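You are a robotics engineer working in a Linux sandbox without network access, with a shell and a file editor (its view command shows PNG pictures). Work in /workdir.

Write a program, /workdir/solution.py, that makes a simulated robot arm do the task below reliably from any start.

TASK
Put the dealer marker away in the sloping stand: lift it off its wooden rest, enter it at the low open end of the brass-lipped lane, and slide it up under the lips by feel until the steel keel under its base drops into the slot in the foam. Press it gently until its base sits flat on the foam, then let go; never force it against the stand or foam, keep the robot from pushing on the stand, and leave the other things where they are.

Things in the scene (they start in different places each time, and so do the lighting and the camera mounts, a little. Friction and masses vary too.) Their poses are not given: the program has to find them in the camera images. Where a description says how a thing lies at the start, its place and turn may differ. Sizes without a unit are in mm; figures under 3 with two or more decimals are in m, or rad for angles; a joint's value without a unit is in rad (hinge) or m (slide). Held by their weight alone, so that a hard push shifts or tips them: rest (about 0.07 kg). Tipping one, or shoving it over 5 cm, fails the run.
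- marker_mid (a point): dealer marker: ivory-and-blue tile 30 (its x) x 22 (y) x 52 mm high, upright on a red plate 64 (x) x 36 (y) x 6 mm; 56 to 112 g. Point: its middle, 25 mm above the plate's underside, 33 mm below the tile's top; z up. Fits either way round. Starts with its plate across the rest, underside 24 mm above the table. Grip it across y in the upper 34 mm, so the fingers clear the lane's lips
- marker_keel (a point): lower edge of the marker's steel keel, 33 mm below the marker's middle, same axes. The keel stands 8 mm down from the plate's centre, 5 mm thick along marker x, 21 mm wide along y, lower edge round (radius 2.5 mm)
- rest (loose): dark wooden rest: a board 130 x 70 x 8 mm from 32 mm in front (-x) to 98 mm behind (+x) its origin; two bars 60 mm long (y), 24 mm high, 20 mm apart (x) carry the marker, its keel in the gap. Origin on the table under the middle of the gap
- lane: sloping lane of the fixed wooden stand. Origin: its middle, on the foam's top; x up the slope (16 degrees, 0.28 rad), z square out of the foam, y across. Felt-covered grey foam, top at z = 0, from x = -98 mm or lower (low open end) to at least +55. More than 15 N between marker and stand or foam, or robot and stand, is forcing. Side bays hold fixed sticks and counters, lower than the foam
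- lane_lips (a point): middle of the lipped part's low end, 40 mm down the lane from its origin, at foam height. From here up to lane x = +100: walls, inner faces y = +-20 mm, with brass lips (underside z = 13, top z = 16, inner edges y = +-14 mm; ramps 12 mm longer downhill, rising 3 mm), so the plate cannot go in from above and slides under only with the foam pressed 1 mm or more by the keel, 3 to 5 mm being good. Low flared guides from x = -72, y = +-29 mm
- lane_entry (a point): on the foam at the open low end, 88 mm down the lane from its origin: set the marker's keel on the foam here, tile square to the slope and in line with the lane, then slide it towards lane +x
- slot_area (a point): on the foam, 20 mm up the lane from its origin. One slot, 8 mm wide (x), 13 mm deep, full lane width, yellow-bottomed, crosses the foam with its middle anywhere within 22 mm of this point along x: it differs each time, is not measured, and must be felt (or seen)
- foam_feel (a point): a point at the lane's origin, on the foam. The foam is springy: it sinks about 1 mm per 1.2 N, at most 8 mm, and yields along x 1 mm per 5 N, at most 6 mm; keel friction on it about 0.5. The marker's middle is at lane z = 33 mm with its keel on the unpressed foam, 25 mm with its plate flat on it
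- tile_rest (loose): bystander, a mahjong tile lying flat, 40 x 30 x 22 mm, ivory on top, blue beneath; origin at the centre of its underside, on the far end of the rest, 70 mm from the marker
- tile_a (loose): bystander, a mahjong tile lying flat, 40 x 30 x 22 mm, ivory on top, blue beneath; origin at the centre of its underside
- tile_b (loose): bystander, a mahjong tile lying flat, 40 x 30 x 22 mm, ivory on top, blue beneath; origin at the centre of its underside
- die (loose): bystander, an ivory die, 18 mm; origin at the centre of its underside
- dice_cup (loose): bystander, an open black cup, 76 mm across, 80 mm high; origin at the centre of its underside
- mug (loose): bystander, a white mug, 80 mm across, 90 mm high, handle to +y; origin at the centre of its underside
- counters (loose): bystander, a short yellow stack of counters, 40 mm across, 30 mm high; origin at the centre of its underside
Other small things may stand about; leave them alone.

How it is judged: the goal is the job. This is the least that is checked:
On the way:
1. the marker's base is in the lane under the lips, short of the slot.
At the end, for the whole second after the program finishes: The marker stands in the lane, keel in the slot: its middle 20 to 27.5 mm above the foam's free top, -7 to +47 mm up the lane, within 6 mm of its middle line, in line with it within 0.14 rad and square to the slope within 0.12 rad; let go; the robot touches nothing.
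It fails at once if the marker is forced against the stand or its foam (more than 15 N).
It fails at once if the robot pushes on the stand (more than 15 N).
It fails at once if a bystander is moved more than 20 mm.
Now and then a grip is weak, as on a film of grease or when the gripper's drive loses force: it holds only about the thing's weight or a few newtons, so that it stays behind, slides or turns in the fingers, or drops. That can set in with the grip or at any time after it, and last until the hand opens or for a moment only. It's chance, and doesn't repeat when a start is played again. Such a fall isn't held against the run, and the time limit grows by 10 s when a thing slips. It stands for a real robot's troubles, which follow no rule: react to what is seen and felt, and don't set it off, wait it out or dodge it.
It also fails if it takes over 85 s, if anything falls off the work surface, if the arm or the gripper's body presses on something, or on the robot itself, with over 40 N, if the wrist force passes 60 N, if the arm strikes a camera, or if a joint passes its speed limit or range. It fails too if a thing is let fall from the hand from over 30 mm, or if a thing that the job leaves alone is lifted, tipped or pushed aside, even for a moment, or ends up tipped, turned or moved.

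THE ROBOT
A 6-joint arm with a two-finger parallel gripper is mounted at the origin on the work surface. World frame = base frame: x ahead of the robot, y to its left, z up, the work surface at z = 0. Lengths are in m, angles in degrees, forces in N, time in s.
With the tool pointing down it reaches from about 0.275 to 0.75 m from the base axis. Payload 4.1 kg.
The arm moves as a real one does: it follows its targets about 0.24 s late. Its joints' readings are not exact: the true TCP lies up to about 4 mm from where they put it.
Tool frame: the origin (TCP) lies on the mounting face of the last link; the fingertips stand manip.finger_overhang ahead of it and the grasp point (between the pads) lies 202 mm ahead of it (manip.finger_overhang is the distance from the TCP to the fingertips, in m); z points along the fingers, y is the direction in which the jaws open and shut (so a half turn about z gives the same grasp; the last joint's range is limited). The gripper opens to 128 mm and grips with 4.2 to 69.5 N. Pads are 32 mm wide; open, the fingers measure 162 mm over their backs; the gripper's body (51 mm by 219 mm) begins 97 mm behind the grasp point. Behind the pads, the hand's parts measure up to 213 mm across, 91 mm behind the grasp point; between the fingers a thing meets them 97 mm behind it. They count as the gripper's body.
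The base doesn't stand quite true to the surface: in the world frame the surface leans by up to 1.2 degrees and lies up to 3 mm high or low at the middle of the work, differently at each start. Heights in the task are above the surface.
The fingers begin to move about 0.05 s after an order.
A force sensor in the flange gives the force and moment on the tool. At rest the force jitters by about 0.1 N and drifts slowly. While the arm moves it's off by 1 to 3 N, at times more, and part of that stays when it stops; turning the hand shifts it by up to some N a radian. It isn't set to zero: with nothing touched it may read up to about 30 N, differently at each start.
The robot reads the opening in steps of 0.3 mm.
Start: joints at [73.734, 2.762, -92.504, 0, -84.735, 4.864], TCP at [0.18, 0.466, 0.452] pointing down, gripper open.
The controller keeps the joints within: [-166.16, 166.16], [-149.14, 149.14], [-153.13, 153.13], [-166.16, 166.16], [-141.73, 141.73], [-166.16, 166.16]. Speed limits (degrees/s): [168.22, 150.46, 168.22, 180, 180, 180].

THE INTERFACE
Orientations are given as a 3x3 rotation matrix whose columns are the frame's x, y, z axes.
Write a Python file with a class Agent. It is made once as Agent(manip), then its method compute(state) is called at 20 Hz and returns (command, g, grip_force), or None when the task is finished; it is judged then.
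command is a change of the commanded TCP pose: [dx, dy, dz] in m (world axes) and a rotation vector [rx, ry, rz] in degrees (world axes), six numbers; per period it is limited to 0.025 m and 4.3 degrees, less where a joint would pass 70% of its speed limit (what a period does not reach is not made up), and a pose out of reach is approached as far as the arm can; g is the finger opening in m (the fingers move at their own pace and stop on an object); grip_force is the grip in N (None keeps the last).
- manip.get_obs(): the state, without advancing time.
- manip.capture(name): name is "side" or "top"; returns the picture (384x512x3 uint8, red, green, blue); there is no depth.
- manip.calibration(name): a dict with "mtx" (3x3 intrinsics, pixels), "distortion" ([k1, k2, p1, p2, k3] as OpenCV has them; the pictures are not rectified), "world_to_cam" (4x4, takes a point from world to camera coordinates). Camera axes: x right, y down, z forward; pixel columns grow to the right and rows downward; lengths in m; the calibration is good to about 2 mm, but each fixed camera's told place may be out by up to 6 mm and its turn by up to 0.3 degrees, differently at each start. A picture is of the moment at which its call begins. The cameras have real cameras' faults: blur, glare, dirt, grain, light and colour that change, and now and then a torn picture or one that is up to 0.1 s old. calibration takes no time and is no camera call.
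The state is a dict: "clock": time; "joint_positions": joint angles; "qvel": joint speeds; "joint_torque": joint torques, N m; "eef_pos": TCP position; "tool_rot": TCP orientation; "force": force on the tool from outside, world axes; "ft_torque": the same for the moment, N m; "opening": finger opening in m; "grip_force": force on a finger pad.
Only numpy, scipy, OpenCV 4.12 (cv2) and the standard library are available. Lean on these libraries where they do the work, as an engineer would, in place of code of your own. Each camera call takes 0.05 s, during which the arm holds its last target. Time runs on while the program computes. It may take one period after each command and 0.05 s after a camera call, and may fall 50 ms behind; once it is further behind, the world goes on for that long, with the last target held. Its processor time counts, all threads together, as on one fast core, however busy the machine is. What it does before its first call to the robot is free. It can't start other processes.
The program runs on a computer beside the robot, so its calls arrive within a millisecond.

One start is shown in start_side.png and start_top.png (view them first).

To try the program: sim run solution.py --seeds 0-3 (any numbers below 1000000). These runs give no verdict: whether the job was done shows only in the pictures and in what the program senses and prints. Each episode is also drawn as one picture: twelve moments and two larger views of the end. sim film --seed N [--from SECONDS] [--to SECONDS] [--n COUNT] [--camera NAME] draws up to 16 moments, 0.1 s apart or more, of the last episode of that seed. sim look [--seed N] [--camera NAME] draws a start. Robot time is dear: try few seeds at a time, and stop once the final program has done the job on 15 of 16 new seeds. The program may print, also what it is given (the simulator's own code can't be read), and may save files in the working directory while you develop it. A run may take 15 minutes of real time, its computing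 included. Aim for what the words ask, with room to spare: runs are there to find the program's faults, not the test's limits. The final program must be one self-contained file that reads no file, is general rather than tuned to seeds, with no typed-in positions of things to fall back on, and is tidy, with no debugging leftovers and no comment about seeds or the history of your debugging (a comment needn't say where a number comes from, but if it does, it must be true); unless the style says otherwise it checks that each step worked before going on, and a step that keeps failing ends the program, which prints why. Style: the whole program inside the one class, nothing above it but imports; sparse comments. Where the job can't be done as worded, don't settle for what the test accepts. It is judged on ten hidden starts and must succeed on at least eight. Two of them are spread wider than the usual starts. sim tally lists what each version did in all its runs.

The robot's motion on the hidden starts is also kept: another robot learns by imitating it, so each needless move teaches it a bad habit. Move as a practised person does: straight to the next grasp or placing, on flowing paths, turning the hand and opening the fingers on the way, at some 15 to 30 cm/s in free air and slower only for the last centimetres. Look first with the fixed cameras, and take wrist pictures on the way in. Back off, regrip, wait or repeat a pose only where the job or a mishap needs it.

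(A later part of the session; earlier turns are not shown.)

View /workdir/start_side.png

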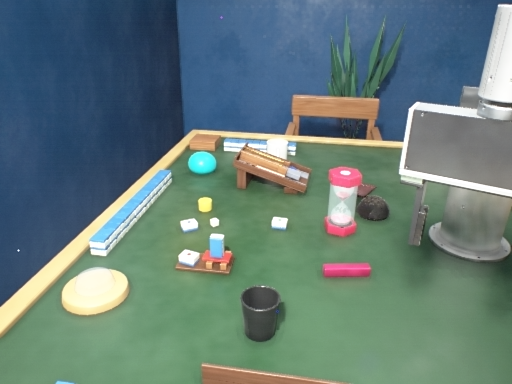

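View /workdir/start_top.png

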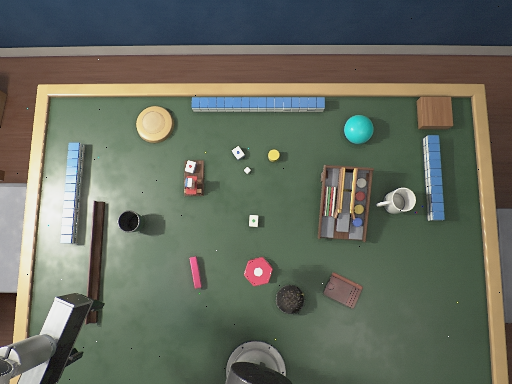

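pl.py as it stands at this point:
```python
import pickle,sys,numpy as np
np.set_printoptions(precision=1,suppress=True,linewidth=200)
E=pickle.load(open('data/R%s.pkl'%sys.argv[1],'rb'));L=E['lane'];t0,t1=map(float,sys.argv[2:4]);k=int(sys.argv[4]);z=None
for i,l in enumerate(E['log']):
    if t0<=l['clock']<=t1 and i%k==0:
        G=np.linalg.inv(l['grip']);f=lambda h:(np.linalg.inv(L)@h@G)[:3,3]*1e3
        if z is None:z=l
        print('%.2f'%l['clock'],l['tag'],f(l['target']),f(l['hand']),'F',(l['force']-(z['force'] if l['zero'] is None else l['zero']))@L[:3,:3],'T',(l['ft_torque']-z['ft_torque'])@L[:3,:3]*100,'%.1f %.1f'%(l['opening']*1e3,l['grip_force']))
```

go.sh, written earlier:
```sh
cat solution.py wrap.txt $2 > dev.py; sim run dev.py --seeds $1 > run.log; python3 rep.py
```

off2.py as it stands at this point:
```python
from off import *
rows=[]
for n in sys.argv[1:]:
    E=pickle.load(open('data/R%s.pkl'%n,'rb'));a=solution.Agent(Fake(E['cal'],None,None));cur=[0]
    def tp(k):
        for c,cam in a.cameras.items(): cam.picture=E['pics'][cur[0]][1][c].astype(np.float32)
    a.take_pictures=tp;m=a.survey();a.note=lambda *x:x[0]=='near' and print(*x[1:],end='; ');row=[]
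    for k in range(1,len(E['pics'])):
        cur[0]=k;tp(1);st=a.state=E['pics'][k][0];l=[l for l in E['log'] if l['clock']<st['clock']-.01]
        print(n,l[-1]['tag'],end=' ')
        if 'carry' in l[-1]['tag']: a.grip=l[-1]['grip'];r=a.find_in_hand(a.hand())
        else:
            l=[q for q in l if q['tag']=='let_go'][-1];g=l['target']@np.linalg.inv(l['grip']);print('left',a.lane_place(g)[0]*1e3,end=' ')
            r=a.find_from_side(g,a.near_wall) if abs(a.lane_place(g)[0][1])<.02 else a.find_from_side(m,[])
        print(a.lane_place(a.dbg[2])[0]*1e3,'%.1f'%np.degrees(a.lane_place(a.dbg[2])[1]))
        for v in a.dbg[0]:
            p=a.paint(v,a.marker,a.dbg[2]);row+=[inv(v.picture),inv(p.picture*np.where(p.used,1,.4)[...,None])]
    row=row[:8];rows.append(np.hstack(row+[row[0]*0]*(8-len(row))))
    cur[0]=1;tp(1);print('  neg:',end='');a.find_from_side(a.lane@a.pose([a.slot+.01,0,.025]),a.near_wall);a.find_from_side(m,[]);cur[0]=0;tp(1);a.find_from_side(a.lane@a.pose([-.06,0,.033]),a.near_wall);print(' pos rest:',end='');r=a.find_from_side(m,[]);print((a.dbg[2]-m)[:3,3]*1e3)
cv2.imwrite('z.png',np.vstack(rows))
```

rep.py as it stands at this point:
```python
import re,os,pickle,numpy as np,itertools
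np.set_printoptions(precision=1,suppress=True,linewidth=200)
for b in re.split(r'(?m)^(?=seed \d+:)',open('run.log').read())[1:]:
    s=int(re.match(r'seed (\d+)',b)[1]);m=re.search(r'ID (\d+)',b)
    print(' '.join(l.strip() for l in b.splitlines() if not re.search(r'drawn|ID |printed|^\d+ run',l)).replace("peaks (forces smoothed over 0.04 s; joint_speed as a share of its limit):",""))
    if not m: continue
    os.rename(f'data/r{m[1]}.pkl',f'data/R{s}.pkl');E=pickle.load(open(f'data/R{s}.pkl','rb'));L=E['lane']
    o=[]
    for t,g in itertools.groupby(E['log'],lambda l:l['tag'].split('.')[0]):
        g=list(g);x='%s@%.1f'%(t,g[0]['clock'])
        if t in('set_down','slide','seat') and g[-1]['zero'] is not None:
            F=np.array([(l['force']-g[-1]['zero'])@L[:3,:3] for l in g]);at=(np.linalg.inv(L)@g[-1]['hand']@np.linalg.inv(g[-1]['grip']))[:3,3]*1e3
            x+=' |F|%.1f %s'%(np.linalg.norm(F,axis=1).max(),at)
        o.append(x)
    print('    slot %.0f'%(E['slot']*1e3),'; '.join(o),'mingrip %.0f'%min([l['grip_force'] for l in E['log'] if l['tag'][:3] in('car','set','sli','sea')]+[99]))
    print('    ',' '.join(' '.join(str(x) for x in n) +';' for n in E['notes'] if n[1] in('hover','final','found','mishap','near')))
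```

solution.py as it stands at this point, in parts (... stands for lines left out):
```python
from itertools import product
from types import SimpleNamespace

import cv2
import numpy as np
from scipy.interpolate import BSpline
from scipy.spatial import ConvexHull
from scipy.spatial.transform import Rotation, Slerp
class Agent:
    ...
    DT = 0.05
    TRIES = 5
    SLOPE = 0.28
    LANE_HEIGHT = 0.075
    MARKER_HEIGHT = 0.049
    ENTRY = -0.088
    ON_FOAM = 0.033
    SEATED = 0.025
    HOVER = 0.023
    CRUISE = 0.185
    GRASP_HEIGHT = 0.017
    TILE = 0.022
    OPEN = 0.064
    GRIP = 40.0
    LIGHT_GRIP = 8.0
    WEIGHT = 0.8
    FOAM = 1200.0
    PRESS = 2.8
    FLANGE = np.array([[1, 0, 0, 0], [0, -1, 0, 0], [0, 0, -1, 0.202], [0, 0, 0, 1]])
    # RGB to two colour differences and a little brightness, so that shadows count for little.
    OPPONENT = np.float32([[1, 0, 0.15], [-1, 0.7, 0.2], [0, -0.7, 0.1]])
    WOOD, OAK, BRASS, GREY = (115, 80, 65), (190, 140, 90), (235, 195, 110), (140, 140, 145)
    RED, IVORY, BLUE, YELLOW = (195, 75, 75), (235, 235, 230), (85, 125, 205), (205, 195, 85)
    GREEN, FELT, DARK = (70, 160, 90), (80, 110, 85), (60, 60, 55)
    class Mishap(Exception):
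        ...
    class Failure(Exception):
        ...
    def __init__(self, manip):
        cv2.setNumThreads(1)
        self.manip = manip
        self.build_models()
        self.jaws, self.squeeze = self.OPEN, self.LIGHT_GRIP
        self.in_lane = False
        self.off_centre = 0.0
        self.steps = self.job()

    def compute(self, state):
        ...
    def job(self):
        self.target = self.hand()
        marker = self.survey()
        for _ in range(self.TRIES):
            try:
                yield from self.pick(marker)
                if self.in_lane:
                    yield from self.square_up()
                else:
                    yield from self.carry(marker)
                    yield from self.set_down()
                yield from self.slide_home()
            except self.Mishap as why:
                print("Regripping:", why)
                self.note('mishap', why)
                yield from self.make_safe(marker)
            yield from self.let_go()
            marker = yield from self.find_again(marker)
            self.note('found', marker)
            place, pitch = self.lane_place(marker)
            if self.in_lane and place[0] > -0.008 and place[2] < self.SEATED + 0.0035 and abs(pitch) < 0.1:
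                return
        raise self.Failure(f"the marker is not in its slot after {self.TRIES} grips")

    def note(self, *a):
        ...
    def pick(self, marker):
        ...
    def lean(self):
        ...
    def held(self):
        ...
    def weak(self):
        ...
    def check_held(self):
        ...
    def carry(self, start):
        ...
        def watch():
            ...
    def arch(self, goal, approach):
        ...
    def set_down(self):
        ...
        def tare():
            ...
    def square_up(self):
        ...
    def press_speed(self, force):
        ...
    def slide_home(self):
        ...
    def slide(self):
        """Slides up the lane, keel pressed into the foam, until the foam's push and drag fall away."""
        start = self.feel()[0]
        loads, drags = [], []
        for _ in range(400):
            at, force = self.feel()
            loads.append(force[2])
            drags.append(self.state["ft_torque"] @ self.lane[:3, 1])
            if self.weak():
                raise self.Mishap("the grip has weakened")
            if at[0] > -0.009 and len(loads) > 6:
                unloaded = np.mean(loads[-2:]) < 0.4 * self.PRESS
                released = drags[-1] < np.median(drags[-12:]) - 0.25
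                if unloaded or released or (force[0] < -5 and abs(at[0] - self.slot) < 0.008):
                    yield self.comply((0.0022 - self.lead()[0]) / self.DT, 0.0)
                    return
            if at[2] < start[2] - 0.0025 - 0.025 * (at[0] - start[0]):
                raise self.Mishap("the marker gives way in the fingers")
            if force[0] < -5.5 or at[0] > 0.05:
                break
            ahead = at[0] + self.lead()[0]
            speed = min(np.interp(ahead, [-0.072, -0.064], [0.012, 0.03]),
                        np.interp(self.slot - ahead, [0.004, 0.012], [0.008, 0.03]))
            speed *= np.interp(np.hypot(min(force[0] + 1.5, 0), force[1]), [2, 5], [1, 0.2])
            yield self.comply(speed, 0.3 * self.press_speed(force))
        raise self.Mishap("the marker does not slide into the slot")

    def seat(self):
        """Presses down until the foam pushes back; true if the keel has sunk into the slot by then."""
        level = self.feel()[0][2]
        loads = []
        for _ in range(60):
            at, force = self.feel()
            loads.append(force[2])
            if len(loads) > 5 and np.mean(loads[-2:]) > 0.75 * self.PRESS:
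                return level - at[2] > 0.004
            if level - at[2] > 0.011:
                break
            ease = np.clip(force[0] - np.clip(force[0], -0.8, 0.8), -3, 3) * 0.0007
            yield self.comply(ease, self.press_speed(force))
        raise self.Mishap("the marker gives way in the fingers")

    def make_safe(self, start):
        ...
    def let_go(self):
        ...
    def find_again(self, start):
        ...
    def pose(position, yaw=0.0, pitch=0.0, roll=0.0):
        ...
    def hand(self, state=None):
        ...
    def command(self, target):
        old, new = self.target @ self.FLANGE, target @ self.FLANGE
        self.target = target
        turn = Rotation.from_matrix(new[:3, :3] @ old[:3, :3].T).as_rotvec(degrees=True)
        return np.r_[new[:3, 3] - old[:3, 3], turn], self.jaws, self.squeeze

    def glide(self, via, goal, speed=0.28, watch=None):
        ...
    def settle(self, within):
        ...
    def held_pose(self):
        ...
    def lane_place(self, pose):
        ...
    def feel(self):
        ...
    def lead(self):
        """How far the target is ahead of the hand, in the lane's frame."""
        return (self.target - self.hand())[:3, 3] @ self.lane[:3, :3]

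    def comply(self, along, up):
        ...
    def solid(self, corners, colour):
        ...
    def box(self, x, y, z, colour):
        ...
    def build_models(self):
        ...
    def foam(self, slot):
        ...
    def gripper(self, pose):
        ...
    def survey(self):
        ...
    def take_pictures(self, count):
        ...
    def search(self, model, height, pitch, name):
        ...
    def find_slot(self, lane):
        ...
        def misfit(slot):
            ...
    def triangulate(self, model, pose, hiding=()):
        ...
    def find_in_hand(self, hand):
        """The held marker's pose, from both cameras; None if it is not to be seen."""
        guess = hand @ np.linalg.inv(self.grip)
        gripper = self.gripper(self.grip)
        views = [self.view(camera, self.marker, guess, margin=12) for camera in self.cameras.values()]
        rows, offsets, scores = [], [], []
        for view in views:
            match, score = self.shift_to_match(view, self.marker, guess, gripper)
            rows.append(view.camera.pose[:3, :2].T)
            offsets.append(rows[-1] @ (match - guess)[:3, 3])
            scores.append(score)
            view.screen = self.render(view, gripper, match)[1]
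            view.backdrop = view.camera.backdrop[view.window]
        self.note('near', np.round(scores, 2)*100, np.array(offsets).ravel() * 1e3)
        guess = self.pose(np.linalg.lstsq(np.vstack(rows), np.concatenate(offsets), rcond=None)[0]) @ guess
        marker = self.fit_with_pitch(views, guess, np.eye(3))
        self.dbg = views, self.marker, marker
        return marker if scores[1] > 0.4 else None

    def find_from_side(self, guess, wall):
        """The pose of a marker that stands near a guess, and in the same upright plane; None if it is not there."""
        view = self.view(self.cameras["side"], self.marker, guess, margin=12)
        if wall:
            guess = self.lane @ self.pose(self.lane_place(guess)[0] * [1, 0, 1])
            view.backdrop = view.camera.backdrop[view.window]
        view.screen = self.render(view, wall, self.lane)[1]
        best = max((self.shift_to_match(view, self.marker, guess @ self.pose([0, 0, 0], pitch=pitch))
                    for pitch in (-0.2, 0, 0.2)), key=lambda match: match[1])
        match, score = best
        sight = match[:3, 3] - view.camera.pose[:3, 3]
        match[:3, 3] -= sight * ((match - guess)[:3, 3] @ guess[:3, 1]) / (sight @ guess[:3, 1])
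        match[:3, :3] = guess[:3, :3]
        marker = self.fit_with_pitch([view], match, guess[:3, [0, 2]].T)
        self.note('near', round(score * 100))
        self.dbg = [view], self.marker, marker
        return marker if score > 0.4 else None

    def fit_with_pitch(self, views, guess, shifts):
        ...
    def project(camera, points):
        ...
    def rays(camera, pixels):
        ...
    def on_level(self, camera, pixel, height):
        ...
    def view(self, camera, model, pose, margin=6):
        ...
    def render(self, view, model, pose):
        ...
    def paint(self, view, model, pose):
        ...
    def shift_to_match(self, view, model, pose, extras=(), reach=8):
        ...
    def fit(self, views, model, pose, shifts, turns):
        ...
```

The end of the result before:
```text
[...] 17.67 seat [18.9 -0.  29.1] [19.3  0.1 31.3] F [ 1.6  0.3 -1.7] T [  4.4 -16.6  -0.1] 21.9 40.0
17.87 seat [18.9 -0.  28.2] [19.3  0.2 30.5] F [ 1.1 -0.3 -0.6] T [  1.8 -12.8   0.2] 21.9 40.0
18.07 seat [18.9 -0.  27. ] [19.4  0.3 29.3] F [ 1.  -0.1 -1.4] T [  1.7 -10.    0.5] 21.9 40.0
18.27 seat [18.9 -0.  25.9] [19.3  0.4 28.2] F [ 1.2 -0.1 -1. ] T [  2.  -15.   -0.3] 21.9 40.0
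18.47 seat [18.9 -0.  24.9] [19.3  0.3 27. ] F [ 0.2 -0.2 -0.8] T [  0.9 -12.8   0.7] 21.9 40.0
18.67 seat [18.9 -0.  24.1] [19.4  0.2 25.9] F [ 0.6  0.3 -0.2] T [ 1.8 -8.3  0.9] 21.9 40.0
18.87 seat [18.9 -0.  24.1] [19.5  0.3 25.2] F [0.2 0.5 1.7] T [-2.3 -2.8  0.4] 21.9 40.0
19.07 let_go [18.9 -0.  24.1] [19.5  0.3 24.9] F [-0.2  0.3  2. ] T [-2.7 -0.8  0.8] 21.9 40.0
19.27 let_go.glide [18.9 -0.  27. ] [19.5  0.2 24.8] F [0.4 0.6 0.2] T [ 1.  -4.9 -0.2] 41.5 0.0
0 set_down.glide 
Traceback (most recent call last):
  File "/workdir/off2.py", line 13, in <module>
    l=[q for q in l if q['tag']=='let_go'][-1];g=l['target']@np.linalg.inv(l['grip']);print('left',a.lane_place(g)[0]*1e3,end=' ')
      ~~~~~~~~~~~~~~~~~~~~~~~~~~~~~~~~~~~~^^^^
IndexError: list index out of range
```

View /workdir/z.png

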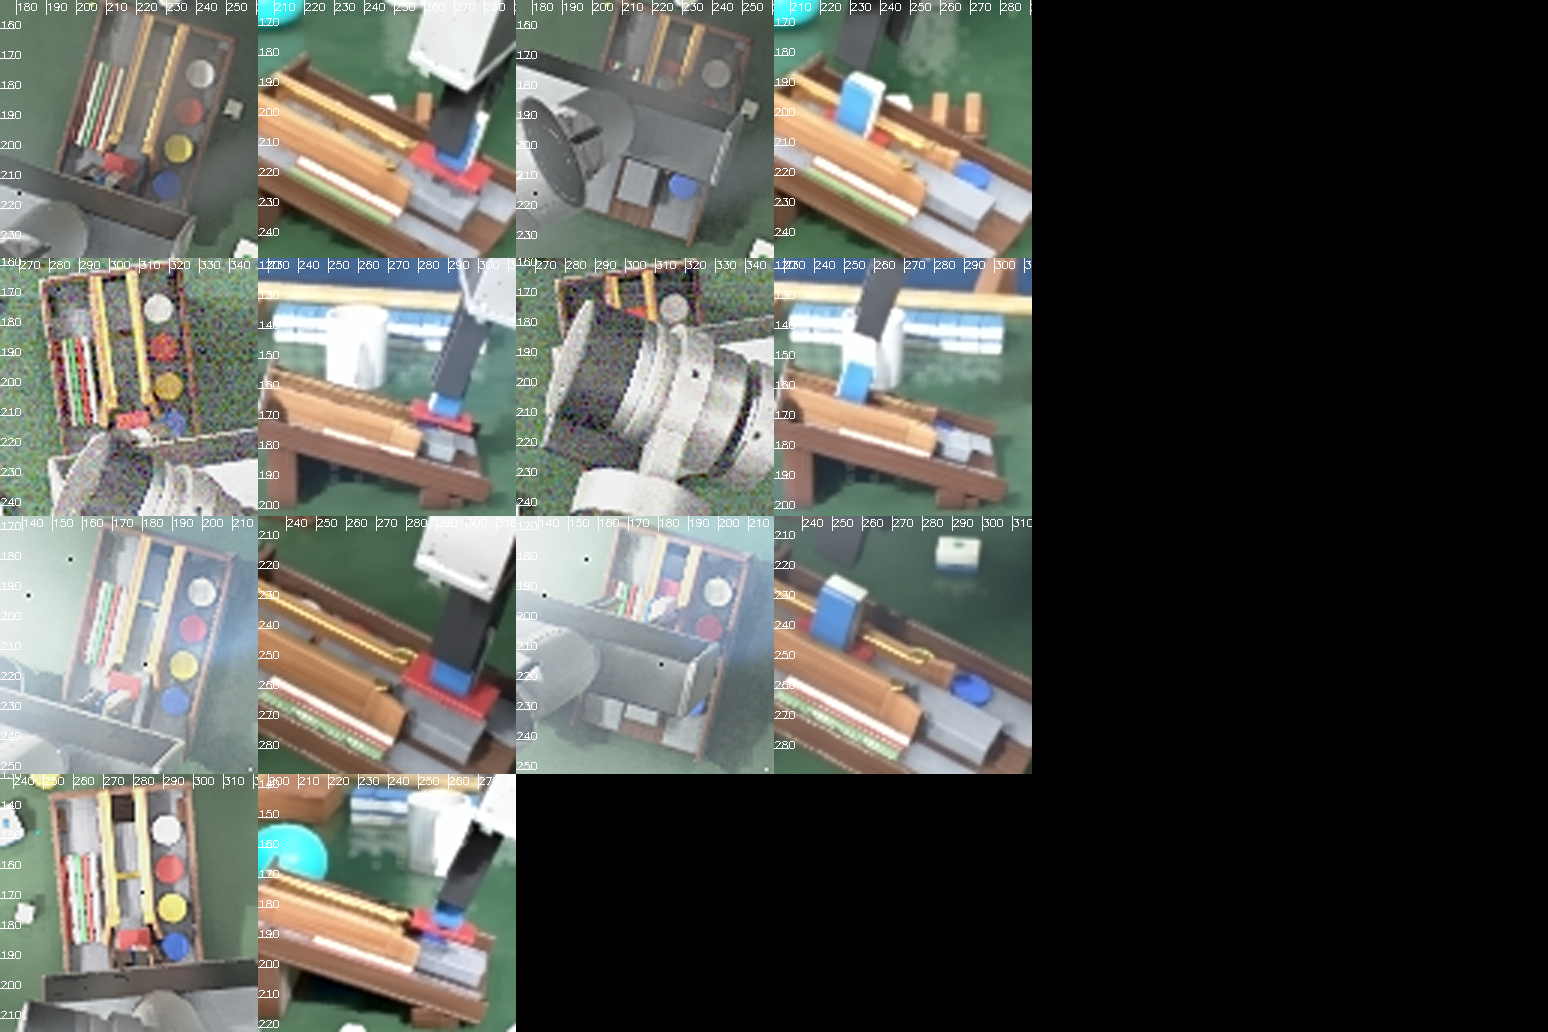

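```bash
cd /workdir; python3 - <<'E'
s=open('solution.py').read()
s=s.replace("from itertools","from collections import deque\nfrom itertools")
s=s.replace('''        """How far the target is ahead of the hand, in the lane's frame."""
        return (self.target - self.hand())[:3, 3] @ self.lane[:3, :3]''','''        """The travel that is commanded but still to come, in the lane's frame."""
        return sum(self.under_way) @ self.lane[:3, :3]''')
s=s.replace("        self.target = target\n","        self.under_way.append((target - self.target)[:3, 3])\n        self.target = target\n")
s=s.replace("        self.in_lane = False\n        self.off","        self.under_way = deque(maxlen=round(self.LAG / self.DT))\n        self.in_lane = False\n        self.off").replace("    TRIES = 5","    LAG = 0.24\n    TRIES = 5")
open('solution.py','w').write(s)
E
sed -i "s/if 'carry' in l\[-1\]\['tag'\]: a.grip=l\[-1\]\['grip'\]/if st['opening']<.025: a.grip=l[-2]['grip']/" off2.py; OMP_NUM_THREADS=1 python3 off2.py 0 9 11 22
```

View /workdir/z.png

```text
0 set_down.glide [81. 81.] [-3.3  3.3  2.5  0. ]; pitch 1.7; [-90.4   4.   56.4] -0.1
0 let_go.glide left [19.9 -0.  23.8] pitch -0.3; 83; [21.   0.  26.4] 0.0
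  neg:pitch 1.2; 33; pitch -10.2; 32; pitch 14.3; 1;  pos rest:pitch 0.2; 82; [ 0.4  0.  -0. ]
9 set_down.glide [81. 81.] [0.  0.  0.  6.4]; pitch 1.0; [-88.3   0.5  48.3] -0.1
9 let_go.glide left [28.1  0.  21.9] pitch 1.9; 68; [27.5 -0.  19.8] 0.0
  neg:pitch 5.9; 27; pitch -2.0; 43; pitch -0.0; 51;  pos rest:pitch 0.7; 83; [-1.  -0.  -1.5]
11 set_down.glide [82. 81.] [-3.3  0.  -0.   2.1]; pitch -1.3; [-88.7   3.1  51.6] -0.1
11 let_go.glide left [19.  -0.  24.1] pitch -0.5; 81; [20.1  0.  25.6] 0.0
  neg:pitch -3.4; 31; pitch 5.6; 43; pitch 2.5; 19;  pos rest:pitch -1.0; 84; [ 1.6 -0.5 -0.5]
22 set_down.glide [78. 79.] [ 0.  0. -0.  3.]; pitch 0.3; [-87.6   0.6  52. ] -0.1
  neg:pitch 0.8; 31; pitch 0.4; 42; pitch 3.3; 44;  pos rest:pitch 0.1; 86; [-1.1 -0.7 -1. ]
```

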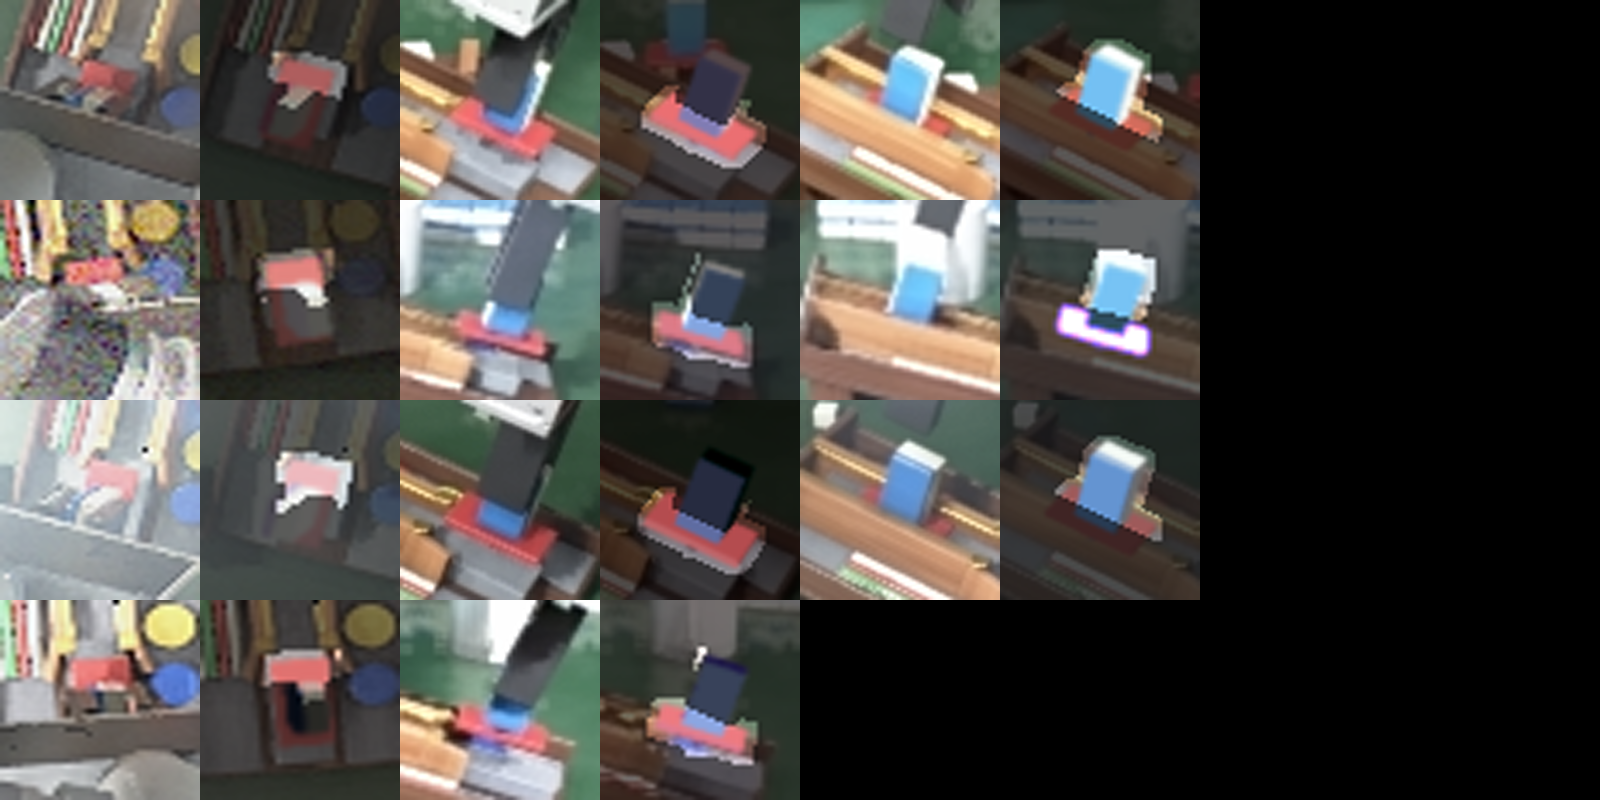

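```bash
cd /workdir; python3 - <<'E'
s=open('solution.py').read()
s=s.replace("scores[1] > 0.4","scores[1] > self.MATCH").replace("score > 0.4 else","score > self.MATCH else").replace("    WEIGHT = 0.8\n","    WEIGHT = 0.8\n    MATCH = 0.56\n")
s=s.replace("place[2] < self.SEATED + 0.0035 and","place[2] < max(self.level, 0.03) - 0.0023 and")
s=s.replace("            loads.append(force[2])\n            drags","            self.level = at[2]\n            loads.append(force[2])\n            drags")
s=s.replace("        level = self.feel()[0][2]\n","").replace("return level - at","return self.level - at").replace("if level - at","if self.level - at")
s=s.replace("        self.off_centre = 0.0\n","        self.off_centre = 0.0\n        self.level = self.ON_FOAM - self.PRESS / self.FOAM\n").replace("    SEATED = 0.025\n","")
open('solution.py','w').write(s)
E
bash go.sh 100-111
```

```text
seed 100: ran (18.86 s, 0.56 s of it while the program computed)  {'wrist_N': 9.79, 'joint_speed': 0.32}
    slot 21 pick@0.0; carry@5.6; set_down@8.3 |F|1.3 [-87.5   0.2  34.3]; slide_home@10.0; let_go@16.4 mingrip 40
     8.31 near [72. 77.] [3.3 6.5 5.  0. ]; 8.31 near pitch 0.9; 8.31 hover [-90.6  -5.2  55.6] [-0.1 -0.1  0. ]; 17.46 near pitch 0.4; 17.46 near 83; 17.46 found [20.2  0.  25.9] [0. 0. 0.];
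seed 101: ran (18.33 s, 0.48 s of it while the program computed)  {'wrist_N': 10.91, 'joint_speed': 0.31}
    slot 12 pick@0.0; carry@4.1; set_down@6.9 |F|1.9 [-87.4   0.2  29.7]; slide_home@9.5; let_go@15.8 mingrip 40
     6.88 near [86. 81.] [ 0.  -3.2  0.   0. ]; 6.88 near pitch -1.0; 6.88 hover [-85.7  -0.7  56.1] [ 0.  -0.1 -0. ]; 16.88 near pitch -2.4; 16.88 near 79; 16.88 found [10.   0.  23.8] [0. 0. 0.];
seed 102: ran (19.68 s, 0.98 s of it while the program computed)  {'wrist_N': 9.94, 'joint_speed': 0.42}
    slot 5 pick@0.0; carry@5.7; set_down@9.0 |F|1.5 [-87.5   0.3  33.1]; slide_home@10.9; let_go@17.2 mingrip 40
     8.96 near [77. 84.] [-3.2  3.2  2.1  6.4]; 8.96 near pitch 0.1; 8.96 hover [-90.8   5.2  53.1] [-0.  -0.1  0.1]; 18.21 near pitch 0.1; 18.21 near 84; 18.21 found [ 4.2  0.  24.5] [-0.  0. -0.];
seed 103: ran (17.69 s, 0.44 s of it while the program computed)  {'wrist_N': 11.66, 'joint_speed': 0.46}
    slot 1 pick@0.0; carry@4.2; set_down@7.0 |F|1.5 [-87.4   0.2  31.1]; slide_home@9.3; let_go@15.2 mingrip 40
     6.99 near [86. 78.] [-9.7 -6.5 -6.1  6.1]; 6.99 near pitch -0.6; 6.99 hover [-80.5   7.2  52.8] [ 0.  -0.1 -0. ]; 16.24 near pitch -0.4; 16.24 near 80; 16.24 found [-2.2 -0.  24. ] [0. 0. 0.];
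seed 104: ran (19.42 s, 0.77 s of it while the program computed)  {'wrist_N': 11.58, 'joint_speed': 0.28}
    slot 10 pick@0.0; carry@5.5; set_down@8.6 |F|1.6 [-87.8   0.   32.4]; slide_home@10.6; let_go@16.9 mingrip 40
     8.57 near [79. 70.] [-3.3 -0.   0.   0. ]; 8.57 near pitch -1.2; 8.57 hover [-88.3   2.4  56.7] [-0.  -0.1  0.1]; 17.97 near pitch 1.4; 17.97 near 71; 17.97 found [10.2 -0.  25.1] [ 0.  0. -0.];
seed 105: ran (20.29 s, 0.74 s of it while the program computed)  {'wrist_N': 11.75, 'joint_speed': 0.26}
    slot 21 pick@0.0; carry@5.7; set_down@9.0 |F|1.7 [-87.8  -0.   32.5]; slide_home@11.1; let_go@17.8 mingrip 40
     9.04 near [82. 84.] [-6.7 -0.  -4.4  4.4]; 9.04 near pitch -1.8; 9.04 hover [-84.8   5.7  55.1] [-0.1 -0.1  0.1]; 18.89 near pitch 0.5; 18.89 near 84; 18.89 found [19.   0.  24.5] [0. 0. 0.];
seed 106: ran (18.67 s, 0.38 s of it while the program computed)  {'wrist_N': 7.01, 'joint_speed': 0.37}
    slot 16 pick@0.0; carry@4.4; set_down@7.6 |F|1.9 [-87.9  -0.   31.8]; slide_home@9.9; let_go@16.2 mingrip 40
     7.62 near [85. 79.] [3.3 3.3 3.3 0. ]; 7.62 near pitch -1.1; 7.62 hover [-88.8  -1.5  58.6] [ 0.1 -0.1 -0. ]; 17.27 near pitch -2.9; 17.27 near 70; 17.27 found [14.1 -0.  25.3] [-0. -3.  0.];
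seed 107: ran (19.96 s, 0.81 s of it while the program computed)  {'wrist_N': 11.49, 'joint_speed': 0.27}
    slot 12 pick@0.0; carry@5.7; set_down@9.6 |F|1.7 [-87.5   0.2  32.3]; slide_home@11.8; let_go@17.5 mingrip 40
     8.96 near [77. 84.] [ 6.7 -0.   0.   2.4]; 8.96 near pitch 3.0; 8.96 hover [-87.   -4.9  51.1] [-0.   2.9  0. ]; 9.61 near [80. 85.] [ 3.3  3.3  2.4 -0. ]; 9.61 near pitch -1.7; 9.61 hover [-90.1  -1.9  56. ] [ 0.1 -0.1  0.1]; 18.51 near pitch -0.5; 18.51 near 83; 18.51 found [11.3 -0.  24.7] [0. 0. 0.];
seed 108: ran (18.67 s, 0.78 s of it while the program computed)  {'wrist_N': 8.42, 'joint_speed': 0.34}
    slot 7 pick@0.0; carry@5.4; set_down@8.2 |F|1.9 [-87.9   0.   31.1]; slide_home@10.3; let_go@16.2 mingrip 40
     8.22 near [86. 82.] [-0.   3.3  2.3 -0. ]; 8.22 near pitch -1.4; 8.22 hover [-89.7  -1.3  55.7] [-0.1 -0.  -0. ]; 17.27 near pitch -0.5; 17.27 near 82; 17.27 found [ 6.4  0.  27.4] [0. 0. 0.];
seed 109: ran (18.54 s, 1.09 s of it while the program computed)  {'wrist_N': 6.85, 'joint_speed': 0.29}
    slot 4 pick@0.0; carry@5.1; set_down@7.6 |F|2.1 [-87.8  -0.1  30.6]; slide_home@10.0; let_go@16.1 mingrip 40
     7.61 near [82. 79.] [ 6.6  6.6  6.3 -0. ]; 7.61 near pitch -2.1; 7.61 hover [-92.7  -7.9  55.4] [0.1 0.  0. ]; 17.14 near pitch 0.9; 17.14 near 70; 17.14 found [ 4.5  0.  23.9] [ 0.  0. -0.];
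seed 110: ran (19.15 s, 0.95 s of it while the program computed)  {'wrist_N': 7.93, 'joint_speed': 0.25}
    slot 29 pick@0.0; carry@4.6; set_down@7.3 |F|1.7 [-87.5   0.2  29.9]; slide_home@9.9; let_go@16.7 mingrip 40
     7.35 near [84. 81.] [-3.2 -0.   0.   0. ]; 7.35 near pitch -0.9; 7.35 hover [-86.4   3.1  60. ] [ 0.1 -0.1  0. ]; 17.75 near pitch -0.3; 17.75 near 77; 17.75 found [28.3 -0.  24.3] [0. 0. 0.];
seed 111: ran (19.57 s, 0.88 s of it while the program computed)  {'wrist_N': 10.39, 'joint_speed': 0.31}
    slot 26 pick@0.0; carry@5.7; set_down@8.8 |F|1.7 [-87.8  -0.   31.3]; slide_home@10.9; let_go@17.1 mingrip 40
     8.8 near [86. 87.] [6.5 0.  0.  0. ]; 8.8 near pitch 0.3; 8.8 hover [-88.4  -4.5  54.8] [-0.1 -0.1  0. ]; 18.18 near pitch 0.1; 18.18 near 78; 18.18 found [24.3  0.  24.9] [-0.  0.  0.];
```

```bash
cd /workdir; sed -i "s/if t in('set_down','slide','seat')/if t in('set_down','slide_home','square_up','make_safe')/" rep.py; python3 - <<'E'
import pickle,numpy as np
np.set_printoptions(precision=1,suppress=True,linewidth=200)
for s in range(100,112):
    E=pickle.load(open(f'data/R{s}.pkl','rb'));L=E['lane'];g=E['log']
    F=np.array([l['force'] for l in g]);n=np.linalg.norm(F-F[0],axis=1);i=np.linalg.norm(F[3:]-F[:-3],axis=1).argmax()
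    S=np.array([(l['force']-l['zero'])@L[:3,:3] for l in g if 'slide' in l['tag']])
    print(s,g[i]['tag'],'%.2f'%g[i]['clock'],F[i+3]-F[i],'lane',S.min(0),S.max(0),'seat ticks',sum('seat' in l['tag'] for l in g))
E
python3 pl.py 105 3.5 9.2 2; python3 pl.py 101 14 16 2; ls -t pics | head -12
```

```text
100 carry.glide 5.71 [  2.1  -0.6 -11.2] lane [-2.7 -0.8 -0.4] [1.2 1.1 3.8] seat ticks 32
101 carry.glide 4.18 [  1.8   0.6 -12.1] lane [-2.8 -1.  -0.1] [2.2 1.1 4.4] seat ticks 32
102 carry.glide 5.86 [ -1.1   0.6 -12.6] lane [-2.7 -1.  -0. ] [2.7 1.3 4.5] seat ticks 35
103 carry.glide 4.34 [  3.1  -0.3 -13.5] lane [-3.  -1.  -0.2] [2.  1.3 4.1] seat ticks 34
104 carry.glide 5.62 [  1.    0.3 -13.3] lane [-2.6 -0.7 -0.4] [2.2 1.4 3.6] seat ticks 33
105 carry.glide 5.84 [  1.9  -2.1 -13.8] lane [-2.9 -1.1 -0.1] [1.6 0.9 3.7] seat ticks 36
106 carry.glide 4.58 [ 0.2 -0.2 -9.5] lane [-3.1 -1.7 -0.2] [2.3 0.6 4.2] seat ticks 32
107 carry.glide 5.81 [  2.5  -0.6 -12.5] lane [-2.2 -1.3 -0.7] [1.8 1.5 3.7] seat ticks 27
108 carry.glide 5.58 [ -0.   -0.7 -11.4] lane [-3.  -1.1 -0.4] [2.9 1.2 4.4] seat ticks 30
109 carry.glide 5.26 [ 0.9 -1.  -7.8] lane [-2.3 -0.8 -0.2] [2.6 1.6 4.3] seat ticks 34
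110 carry.glide 4.75 [  2.6   1.4 -10. ] lane [-4.1 -1.1  0. ] [2.6 1.4 4.9] seat ticks 32
111 carry.glide 5.85 [  1.   -0.7 -12.9] lane [-2.9 -1.1 -1.4] [2.1 1.5 3.6] seat ticks 25
3.54 pick.glide [-143.2 -381.4  178.9] [-172.4 -311.8  194.8] F [0. 0. 0.] T [0. 0. 0.] 63.9 0.0
3.64 pick.glide [-132.9 -406.4  173. ] [-162.  -336.8  189.8] F [ 1.6 -0.3 -3.7] T [-0.2  7.4  4.1] 63.9 0.0
3.74 pick.glide [-122.7 -431.4  166.8] [-151.6 -361.8  184.6] F [ 1.  -2.4 -2.3] T [-2.6  6.5  3.3] 63.9 0.0
3.84 pick.glide [-112.7 -456.3  160.2] [-141.3 -386.8  179.1] F [-0.1 -2.7 -4. ] T [-2.5  8.8  4.7] 63.9 0.0
3.94 pick.glide [-102.9 -481.1  152.8] [-131.1 -411.8  173.3] F [ 0.4 -2.4 -1.7] T [-3.  11.7  3.7] 63.9 0.0
4.04 pick.glide [ -93.5 -505.8  144.5] [-121.  -436.7  167.1] F [-0.5 -2.6 -1.1] T [-5.1 11.2  5.2] 63.9 0.0
4.14 pick.glide [ -84.8 -530.1  134.5] [-111.1 -461.6  160.3] F [-0.9 -4.4 -1.9] T [-8.2 13.9  7.4] 63.9 0.0
4.24 pick.glide [ -78.3 -552.3  120.1] [-101.4 -486.4  152.8] F [-0.3 -0.5 -1.6] T [-7.5 14.4  9.6] 63.9 0.0
4.34 pick.glide [ -82.1 -557.8   97.4] [ -92.  -511.   143.9] F [ 0.8 -2.3 -1.7] T [-8.1 14.7  7. ] 63.9 0.0
4.44 pick.glide [ -88.2 -557.8   76.3] [ -83.6 -534.4  131.9] F [-0.1 -3.9  0.1] T [-21.    9.5  12.6] 63.9 0.0
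4.54 pick.glide [ -93.5 -557.8   58. ] [ -80.7 -550.5  113.9] F [ 2.3 -4.4 -2.3] T [-21.5   8.9  11.3] 63.9 0.0
4.64 pick.glide [ -97.9 -557.8   42.5] [ -85.  -556.4   92.9] F [ 1.5 -1.9 -2.2] T [-15.8  14.8  11.8] 63.9 0.0
4.74 pick.glide [-101.6 -557.8   29.8] [ -91.  -557.7   73.8] F [ 1.2 -3.9 -2.8] T [-8.  19.   8.8] 63.9 0.0
4.84 pick.glide [-104.4 -557.8   19.9] [ -95.6 -558.2   57.3] F [-0.3 -2.6 -3. ] T [-6.1 22.  10.3] 63.9 0.0
4.94 pick.glide [-106.4 -557.8   12.9] [ -99.3 -558.5   43. ] F [-0.  -3.7 -1.3] T [-9.5 19.8 12.2] 63.9 0.0
5.04 pick.glide [-107.6 -557.8    8.7] [-102.3 -558.6   30.7] F [-0.1 -1.9 -2.5] T [-8.7 20.9 14.2] 63.9 0.0
5.14 pick.glide [-108.1 -557.8    7.2] [-104.9 -558.7   20.9] F [ 0.3 -1.4 -2.1] T [-12.5  16.6  11.6] 63.9 0.0
5.24 pick.settle [-108.1 -557.8    7.2] [-106.7 -558.5   14. ] F [ 0.8 -3.5 -2.5] T [-10.4  19.2  12.1] 63.9 0.0
5.34 pick.settle [-108.1 -557.8    7.2] [-107.6 -558.3   10.3] F [ 0.1 -3.5 -2. ] T [-8.8 18.9 10.9] 63.9 0.0
5.44 pick [-108.1 -557.8    7.2] [-107.4 -558.2    9. ] F [-0.5 -3.6 -1.3] T [-9.9 15.7  9.7] 63.9 0.0
5.54 pick [-108.1 -557.8    7.2] [-107.  -558.3    8.7] F [ 0.1 -3.4 -1.7] T [-9.1 17.6 11.1] 50.8 0.0
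5.64 pick [-108.1 -557.8    7.2] [-107.  -558.3    8.5] F [ 0.2 -3.2 -1.9] T [-16.1  17.2  12.6] 30.7 0.1
5.74 carry.glide [-107.8 -557.8    8.3] [-107.1 -558.2    8.3] F [ 1.6 -1.4 10.4] T [-1.6 31.1 11.5] 21.9 40.0
5.84 carry.glide [-106.3 -557.6   13.5] [-107.1 -558.2    8.3] F [ 1.3 -1.9 10.1] T [-12.6  35.7  12.7] 21.9 40.0
5.94 carry.glide [-103.1 -556.    24.6] [-107.1 -558.2    8.3] F [ 0.6 -3.6  0.3] T [-35.8   3.7  18. ] 21.9 40.0
6.04 carry.glide [ -98.7 -550.4   40.5] [-108.3 -557.2   10.1] F [-1.5 -2.8 -3.3] T [-8.5 22.   9.6] 21.9 40.0
6.14 carry.glide [ -93.7 -537.4   59.1] [-107.3 -555.7   16.8] F [-0.5 -3.6 -3.2] T [-11.9  22.6  12.2] 21.9 40.0
6.24 carry.glide [ -89.4 -516.6   76.2] [-102.5 -552.4   29.7] F [-0.4 -4.6 -2.5] T [-12.9  23.8  10.5] 21.9 40.0
6.34 carry.glide [ -86.3 -492.3   88.8] [ -96.2 -544.4   46.7] F [-0.6 -4.7 -4.1] T [-15.7  24.2   9.3] 21.9 40.0
6.44 carry.glide [ -84.3 -466.4   98. ] [ -89.5 -529.8   64.6] F [-0.3 -2.2 -0.5] T [-14.2  23.   10.2] 21.9 40.0
6.54 carry.glide [ -82.9 -439.8  104.8] [ -84.6 -509.4   80.1] F [-0.6 -5.  -2.6] T [-9.4 22.9  6.3] 21.9 40.0
6.64 carry.glide [ -82.  -412.7  109.8] [ -81.7 -485.4   92.2] F [-1.2 -4.  -0.8] T [-10.5  27.3   9.1] 21.9 40.0
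6.74 carry.glide [ -81.5 -385.4  113.3] [ -80.  -459.6  101.2] F [ 1.3 -2.7 -1.6] T [-9.6 26.4 11.1] 21.9 40.0
6.84 carry.glide [ -81.3 -358.   115.8] [ -79.3 -432.8  107.9] F [-0.2 -4.1 -1.6] T [-7.6 29.6  8.6] 21.9 40.0
6.94 carry.glide [ -81.4 -330.4  117.4] [ -78.6 -405.8  112.8] F [-0.3 -4.4 -2.5] T [-5.7 33.   6. ] 21.9 40.0
7.04 carry.glide [ -81.6 -302.9  118.3] [ -78.3 -378.5  116.3] F [-0.8 -1.4 -1.3] T [-5.6 33.1  4.6] 21.9 40.0
7.14 carry.glide [ -82.  -275.3  118.6] [ -78.3 -351.1  118.8] F [ 1.3 -4.6 -2.6] T [-4.3 40.5  7.4] 21.9 40.0
7.24 carry.glide [ -82.5 -247.8  118.4] [ -78.5 -323.6  120.3] F [ 0.4 -4.2 -4.6] T [-5.6 42.1  4.6] 21.9 40.0
7.34 carry.glide [ -83.  -220.2  117.9] [ -78.9 -296.1  121.2] F [ 1.4 -5.  -3. ] T [-5.2 43.2  3.1] 21.9 40.0
7.44 carry.glide [ -83.5 -192.6  117. ] [ -79.4 -268.6  121.4] F [ 0.9 -4.5  0.1] T [-6.1 45.4  2.9] 21.9 40.0
7.54 carry.glide [ -84.  -165.   115.5] [ -80.  -241.1  121.3] F [-1.3 -2.3 -1.6] T [-4.8 50.1  1. ] 21.9 40.0
7.64 carry.glide [ -84.5 -137.5  113.4] [ -80.5 -213.6  120.7] F [-0.1 -2.1 -3.2] T [-6.6 53.5  3. ] 21.9 40.0
7.74 carry.glide [ -85.1 -110.1  110.3] [ -81.1 -186.1  119.7] F [-0.7 -2.4 -3.5] T [-6.4 52.9  1.4] 21.9 40.0
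7.84 carry.glide [-85.7 -84.2 106.3] [ -81.5 -158.5  118.3] F [-1.9 -2.7 -3.5] T [-6.2 58.2  0. ] 21.9 40.0
7.94 carry.glide [-86.3 -61.5 101.4] [ -81.9 -131.   116.4] F [-0.2 -1.9 -1.6] T [-7.3 60.3  2.5] 21.9 40.0
8.04 carry.glide [-86.8 -42.   95.6] [ -83.1 -104.5  112.8] F [ 0.7 -1.9 -1.1] T [-7.1 62.2  4. ] 21.9 40.0
8.14 carry.glide [-87.2 -25.9  88.7] [-84.3 -79.9 108.2] F [-0.9 -3.4 -2.7] T [-4.8 63.5  1. ] 21.9 40.0
8.24 carry.glide [-87.6 -13.6  80.9] [-85. -58. 103.] F [-0.7 -2.7 -4.4] T [-0.8 67.1  2. ] 21.9 40.0
8.34 carry.glide [-87.8  -5.5  72.6] [-85.5 -39.2  96.9] F [-1.4 -2.4 -3.6] T [-3.8 64.4  3.9] 21.9 40.0
8.44 carry.glide [-88.   -1.5  64.9] [-86.  -23.9  89.8] F [-2.6 -3.3 -2.4] T [-3.3 62.3  0.7] 21.9 40.0
8.54 carry.glide [-88.   -0.2  59.3] [-86.3 -12.8  81.7] F [-0.4 -1.7 -2.4] T [-1.9 65.2  2.9] 21.9 40.0
8.64 carry.glide [-88.   -0.   56.6] [-87.   -6.4  72.6] F [-1.6 -1.9 -1. ] T [-4.2 61.6  1.2] 21.9 40.0
8.74 carry.settle [-88.  -0.  56.] [-88.1  -3.6  64.5] F [-1.9 -3.5 -2.3] T [-5.8 62.   0.8] 21.9 40.0
8.84 carry.settle [-88.  -0.  56.] [-88.4  -2.5  59.6] F [-0.5 -1.1 -1.9] T [-12.6  64.    7.7] 21.9 40.0
8.94 carry.settle [-88.  -0.  56.] [-88.   -1.6  57.8] F [-0.6 -2.1 -1.4] T [-13.1  61.7   4. ] 21.9 40.0
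9.04 set_down.glide [-85.9   5.7  52.8] [-85.1   5.1  55.1] F [-0.7 -3.1 -2. ] T [-8.5 63.5  0.1] 21.9 40.0
14.03 slide_home.slide [ 9.3  0.  29.7] [ 7.4  0.2 30.2] F [-0.9 -0.1  2.1] T [0. 0. 0.] 21.9 39.9
14.13 slide_home.slide [10.1  0.  29.7] [ 8.3  0.2 30.3] F [-0.3  0.2  2.7] T [  0.7 -12.8   0.7] 21.9 39.9
14.23 slide_home.seat [10.3  0.  29.4] [ 9.5  0.2 30.3] F [ 0.8 -0.2  1.5] T [ -2.3 -69.4  -2.7] 21.9 39.9
14.33 slide_home.seat [10.4  0.  28.7] [10.5  0.2 30.3] F [ 1.7 -0.3  0.5] T [ -0.8 -81.6  -0.2] 21.9 39.9
14.43 slide_home.seat [10.4  0.  28.1] [10.8  0.2 30.1] F [ 1.6 -0.6  0.1] T [ -1.  -81.7  -3. ] 21.9 39.9
14.53 slide_home.seat [10.5  0.  27.7] [10.7  0.4 29.6] F [ 2.1 -0.5  0. ] T [  0.2 -96.5  -2.3] 21.9 39.9
14.63 slide_home.seat [10.6  0.  27.4] [10.7  0.4 29. ] F [ 2.2 -0.   0.8] T [ -1.9 -91.8  -0.9] 21.9 39.9
14.73 slide_home.seat [10.6  0.  26.9] [10.8  0.3 28.5] F [1.1 0.1 0.6] T [ -1.5 -90.4  -1.6] 21.9 39.9
14.83 slide_home.seat [10.6  0.  26.6] [10.9  0.3 28.1] F [ 1.3 -0.1  1.5] T [ -1.  -88.7  -1.3] 21.9 39.9
14.93 slide_home.seat [10.7  0.  26.2] [10.9  0.3 27.7] F [ 2.1 -0.2  0.9] T [  1.4 -79.5  -3. ] 21.9 39.9
15.03 slide_home.seat [10.8  0.  25.6] [11.   0.3 27.3] F [ 1.8 -0.3  0.4] T [ -0.5 -75.5  -3.2] 21.9 39.9
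15.13 slide_home.seat [10.8  0.  25.4] [11.1  0.3 27. ] F [ 1.9 -0.5  1.1] T [ -2.6 -72.1  -1.3] 21.9 39.9
15.23 slide_home.seat [10.9  0.  24.9] [11.1  0.2 26.5] F [ 1.  -0.3  0.6] T [ -2.1 -65.7  -1.7] 21.9 39.9
15.33 slide_home.seat [10.9  0.  24.4] [11.2  0.2 26.1] F [ 1.  -0.   0.2] T [ -0.9 -64.1  -3.3] 21.9 39.9
15.43 slide_home.seat [10.9  0.  23.9] [11.2  0.2 25.7] F [ 0.5 -0.1  0.1] T [ -1.3 -59.9  -0.6] 21.9 39.9
15.53 slide_home.seat [10.9  0.  23.5] [11.3  0.2 25.3] F [0.6 0.1 0.5] T [  2.2 -51.5   0.2] 21.9 39.9
15.63 slide_home.seat [10.9  0.  23.3] [11.5  0.1 24.9] F [0.2 0.5 1.1] T [  2.3 -44.7   0.6] 21.9 39.9
15.73 slide_home.seat [10.9  0.  23.2] [11.5  0.1 24.5] F [0.4 0.6 2. ] T [  4.  -39.2   0.6] 21.9 39.9
15.83 let_go [10.9  0.  23.1] [11.5  0.1 24.2] F [0.1 0.7 2.5] T [  6.9 -41.7   0.1] 21.9 39.9
15.93 let_go [10.9  0.  23.1] [11.5  0.1 23.9] F [ 0.1 -0.1  1.2] T [ -2.8 -45.4  -0.5] 26.6 0.0
film_45_111.png
film_45_110.png
film_45_109.png
film_45_108.png
film_45_107.png
film_45_106.png
film_45_105.png
film_45_104.png
film_45_103.png
film_45_102.png
film_45_101.png
film_45_100.png
```

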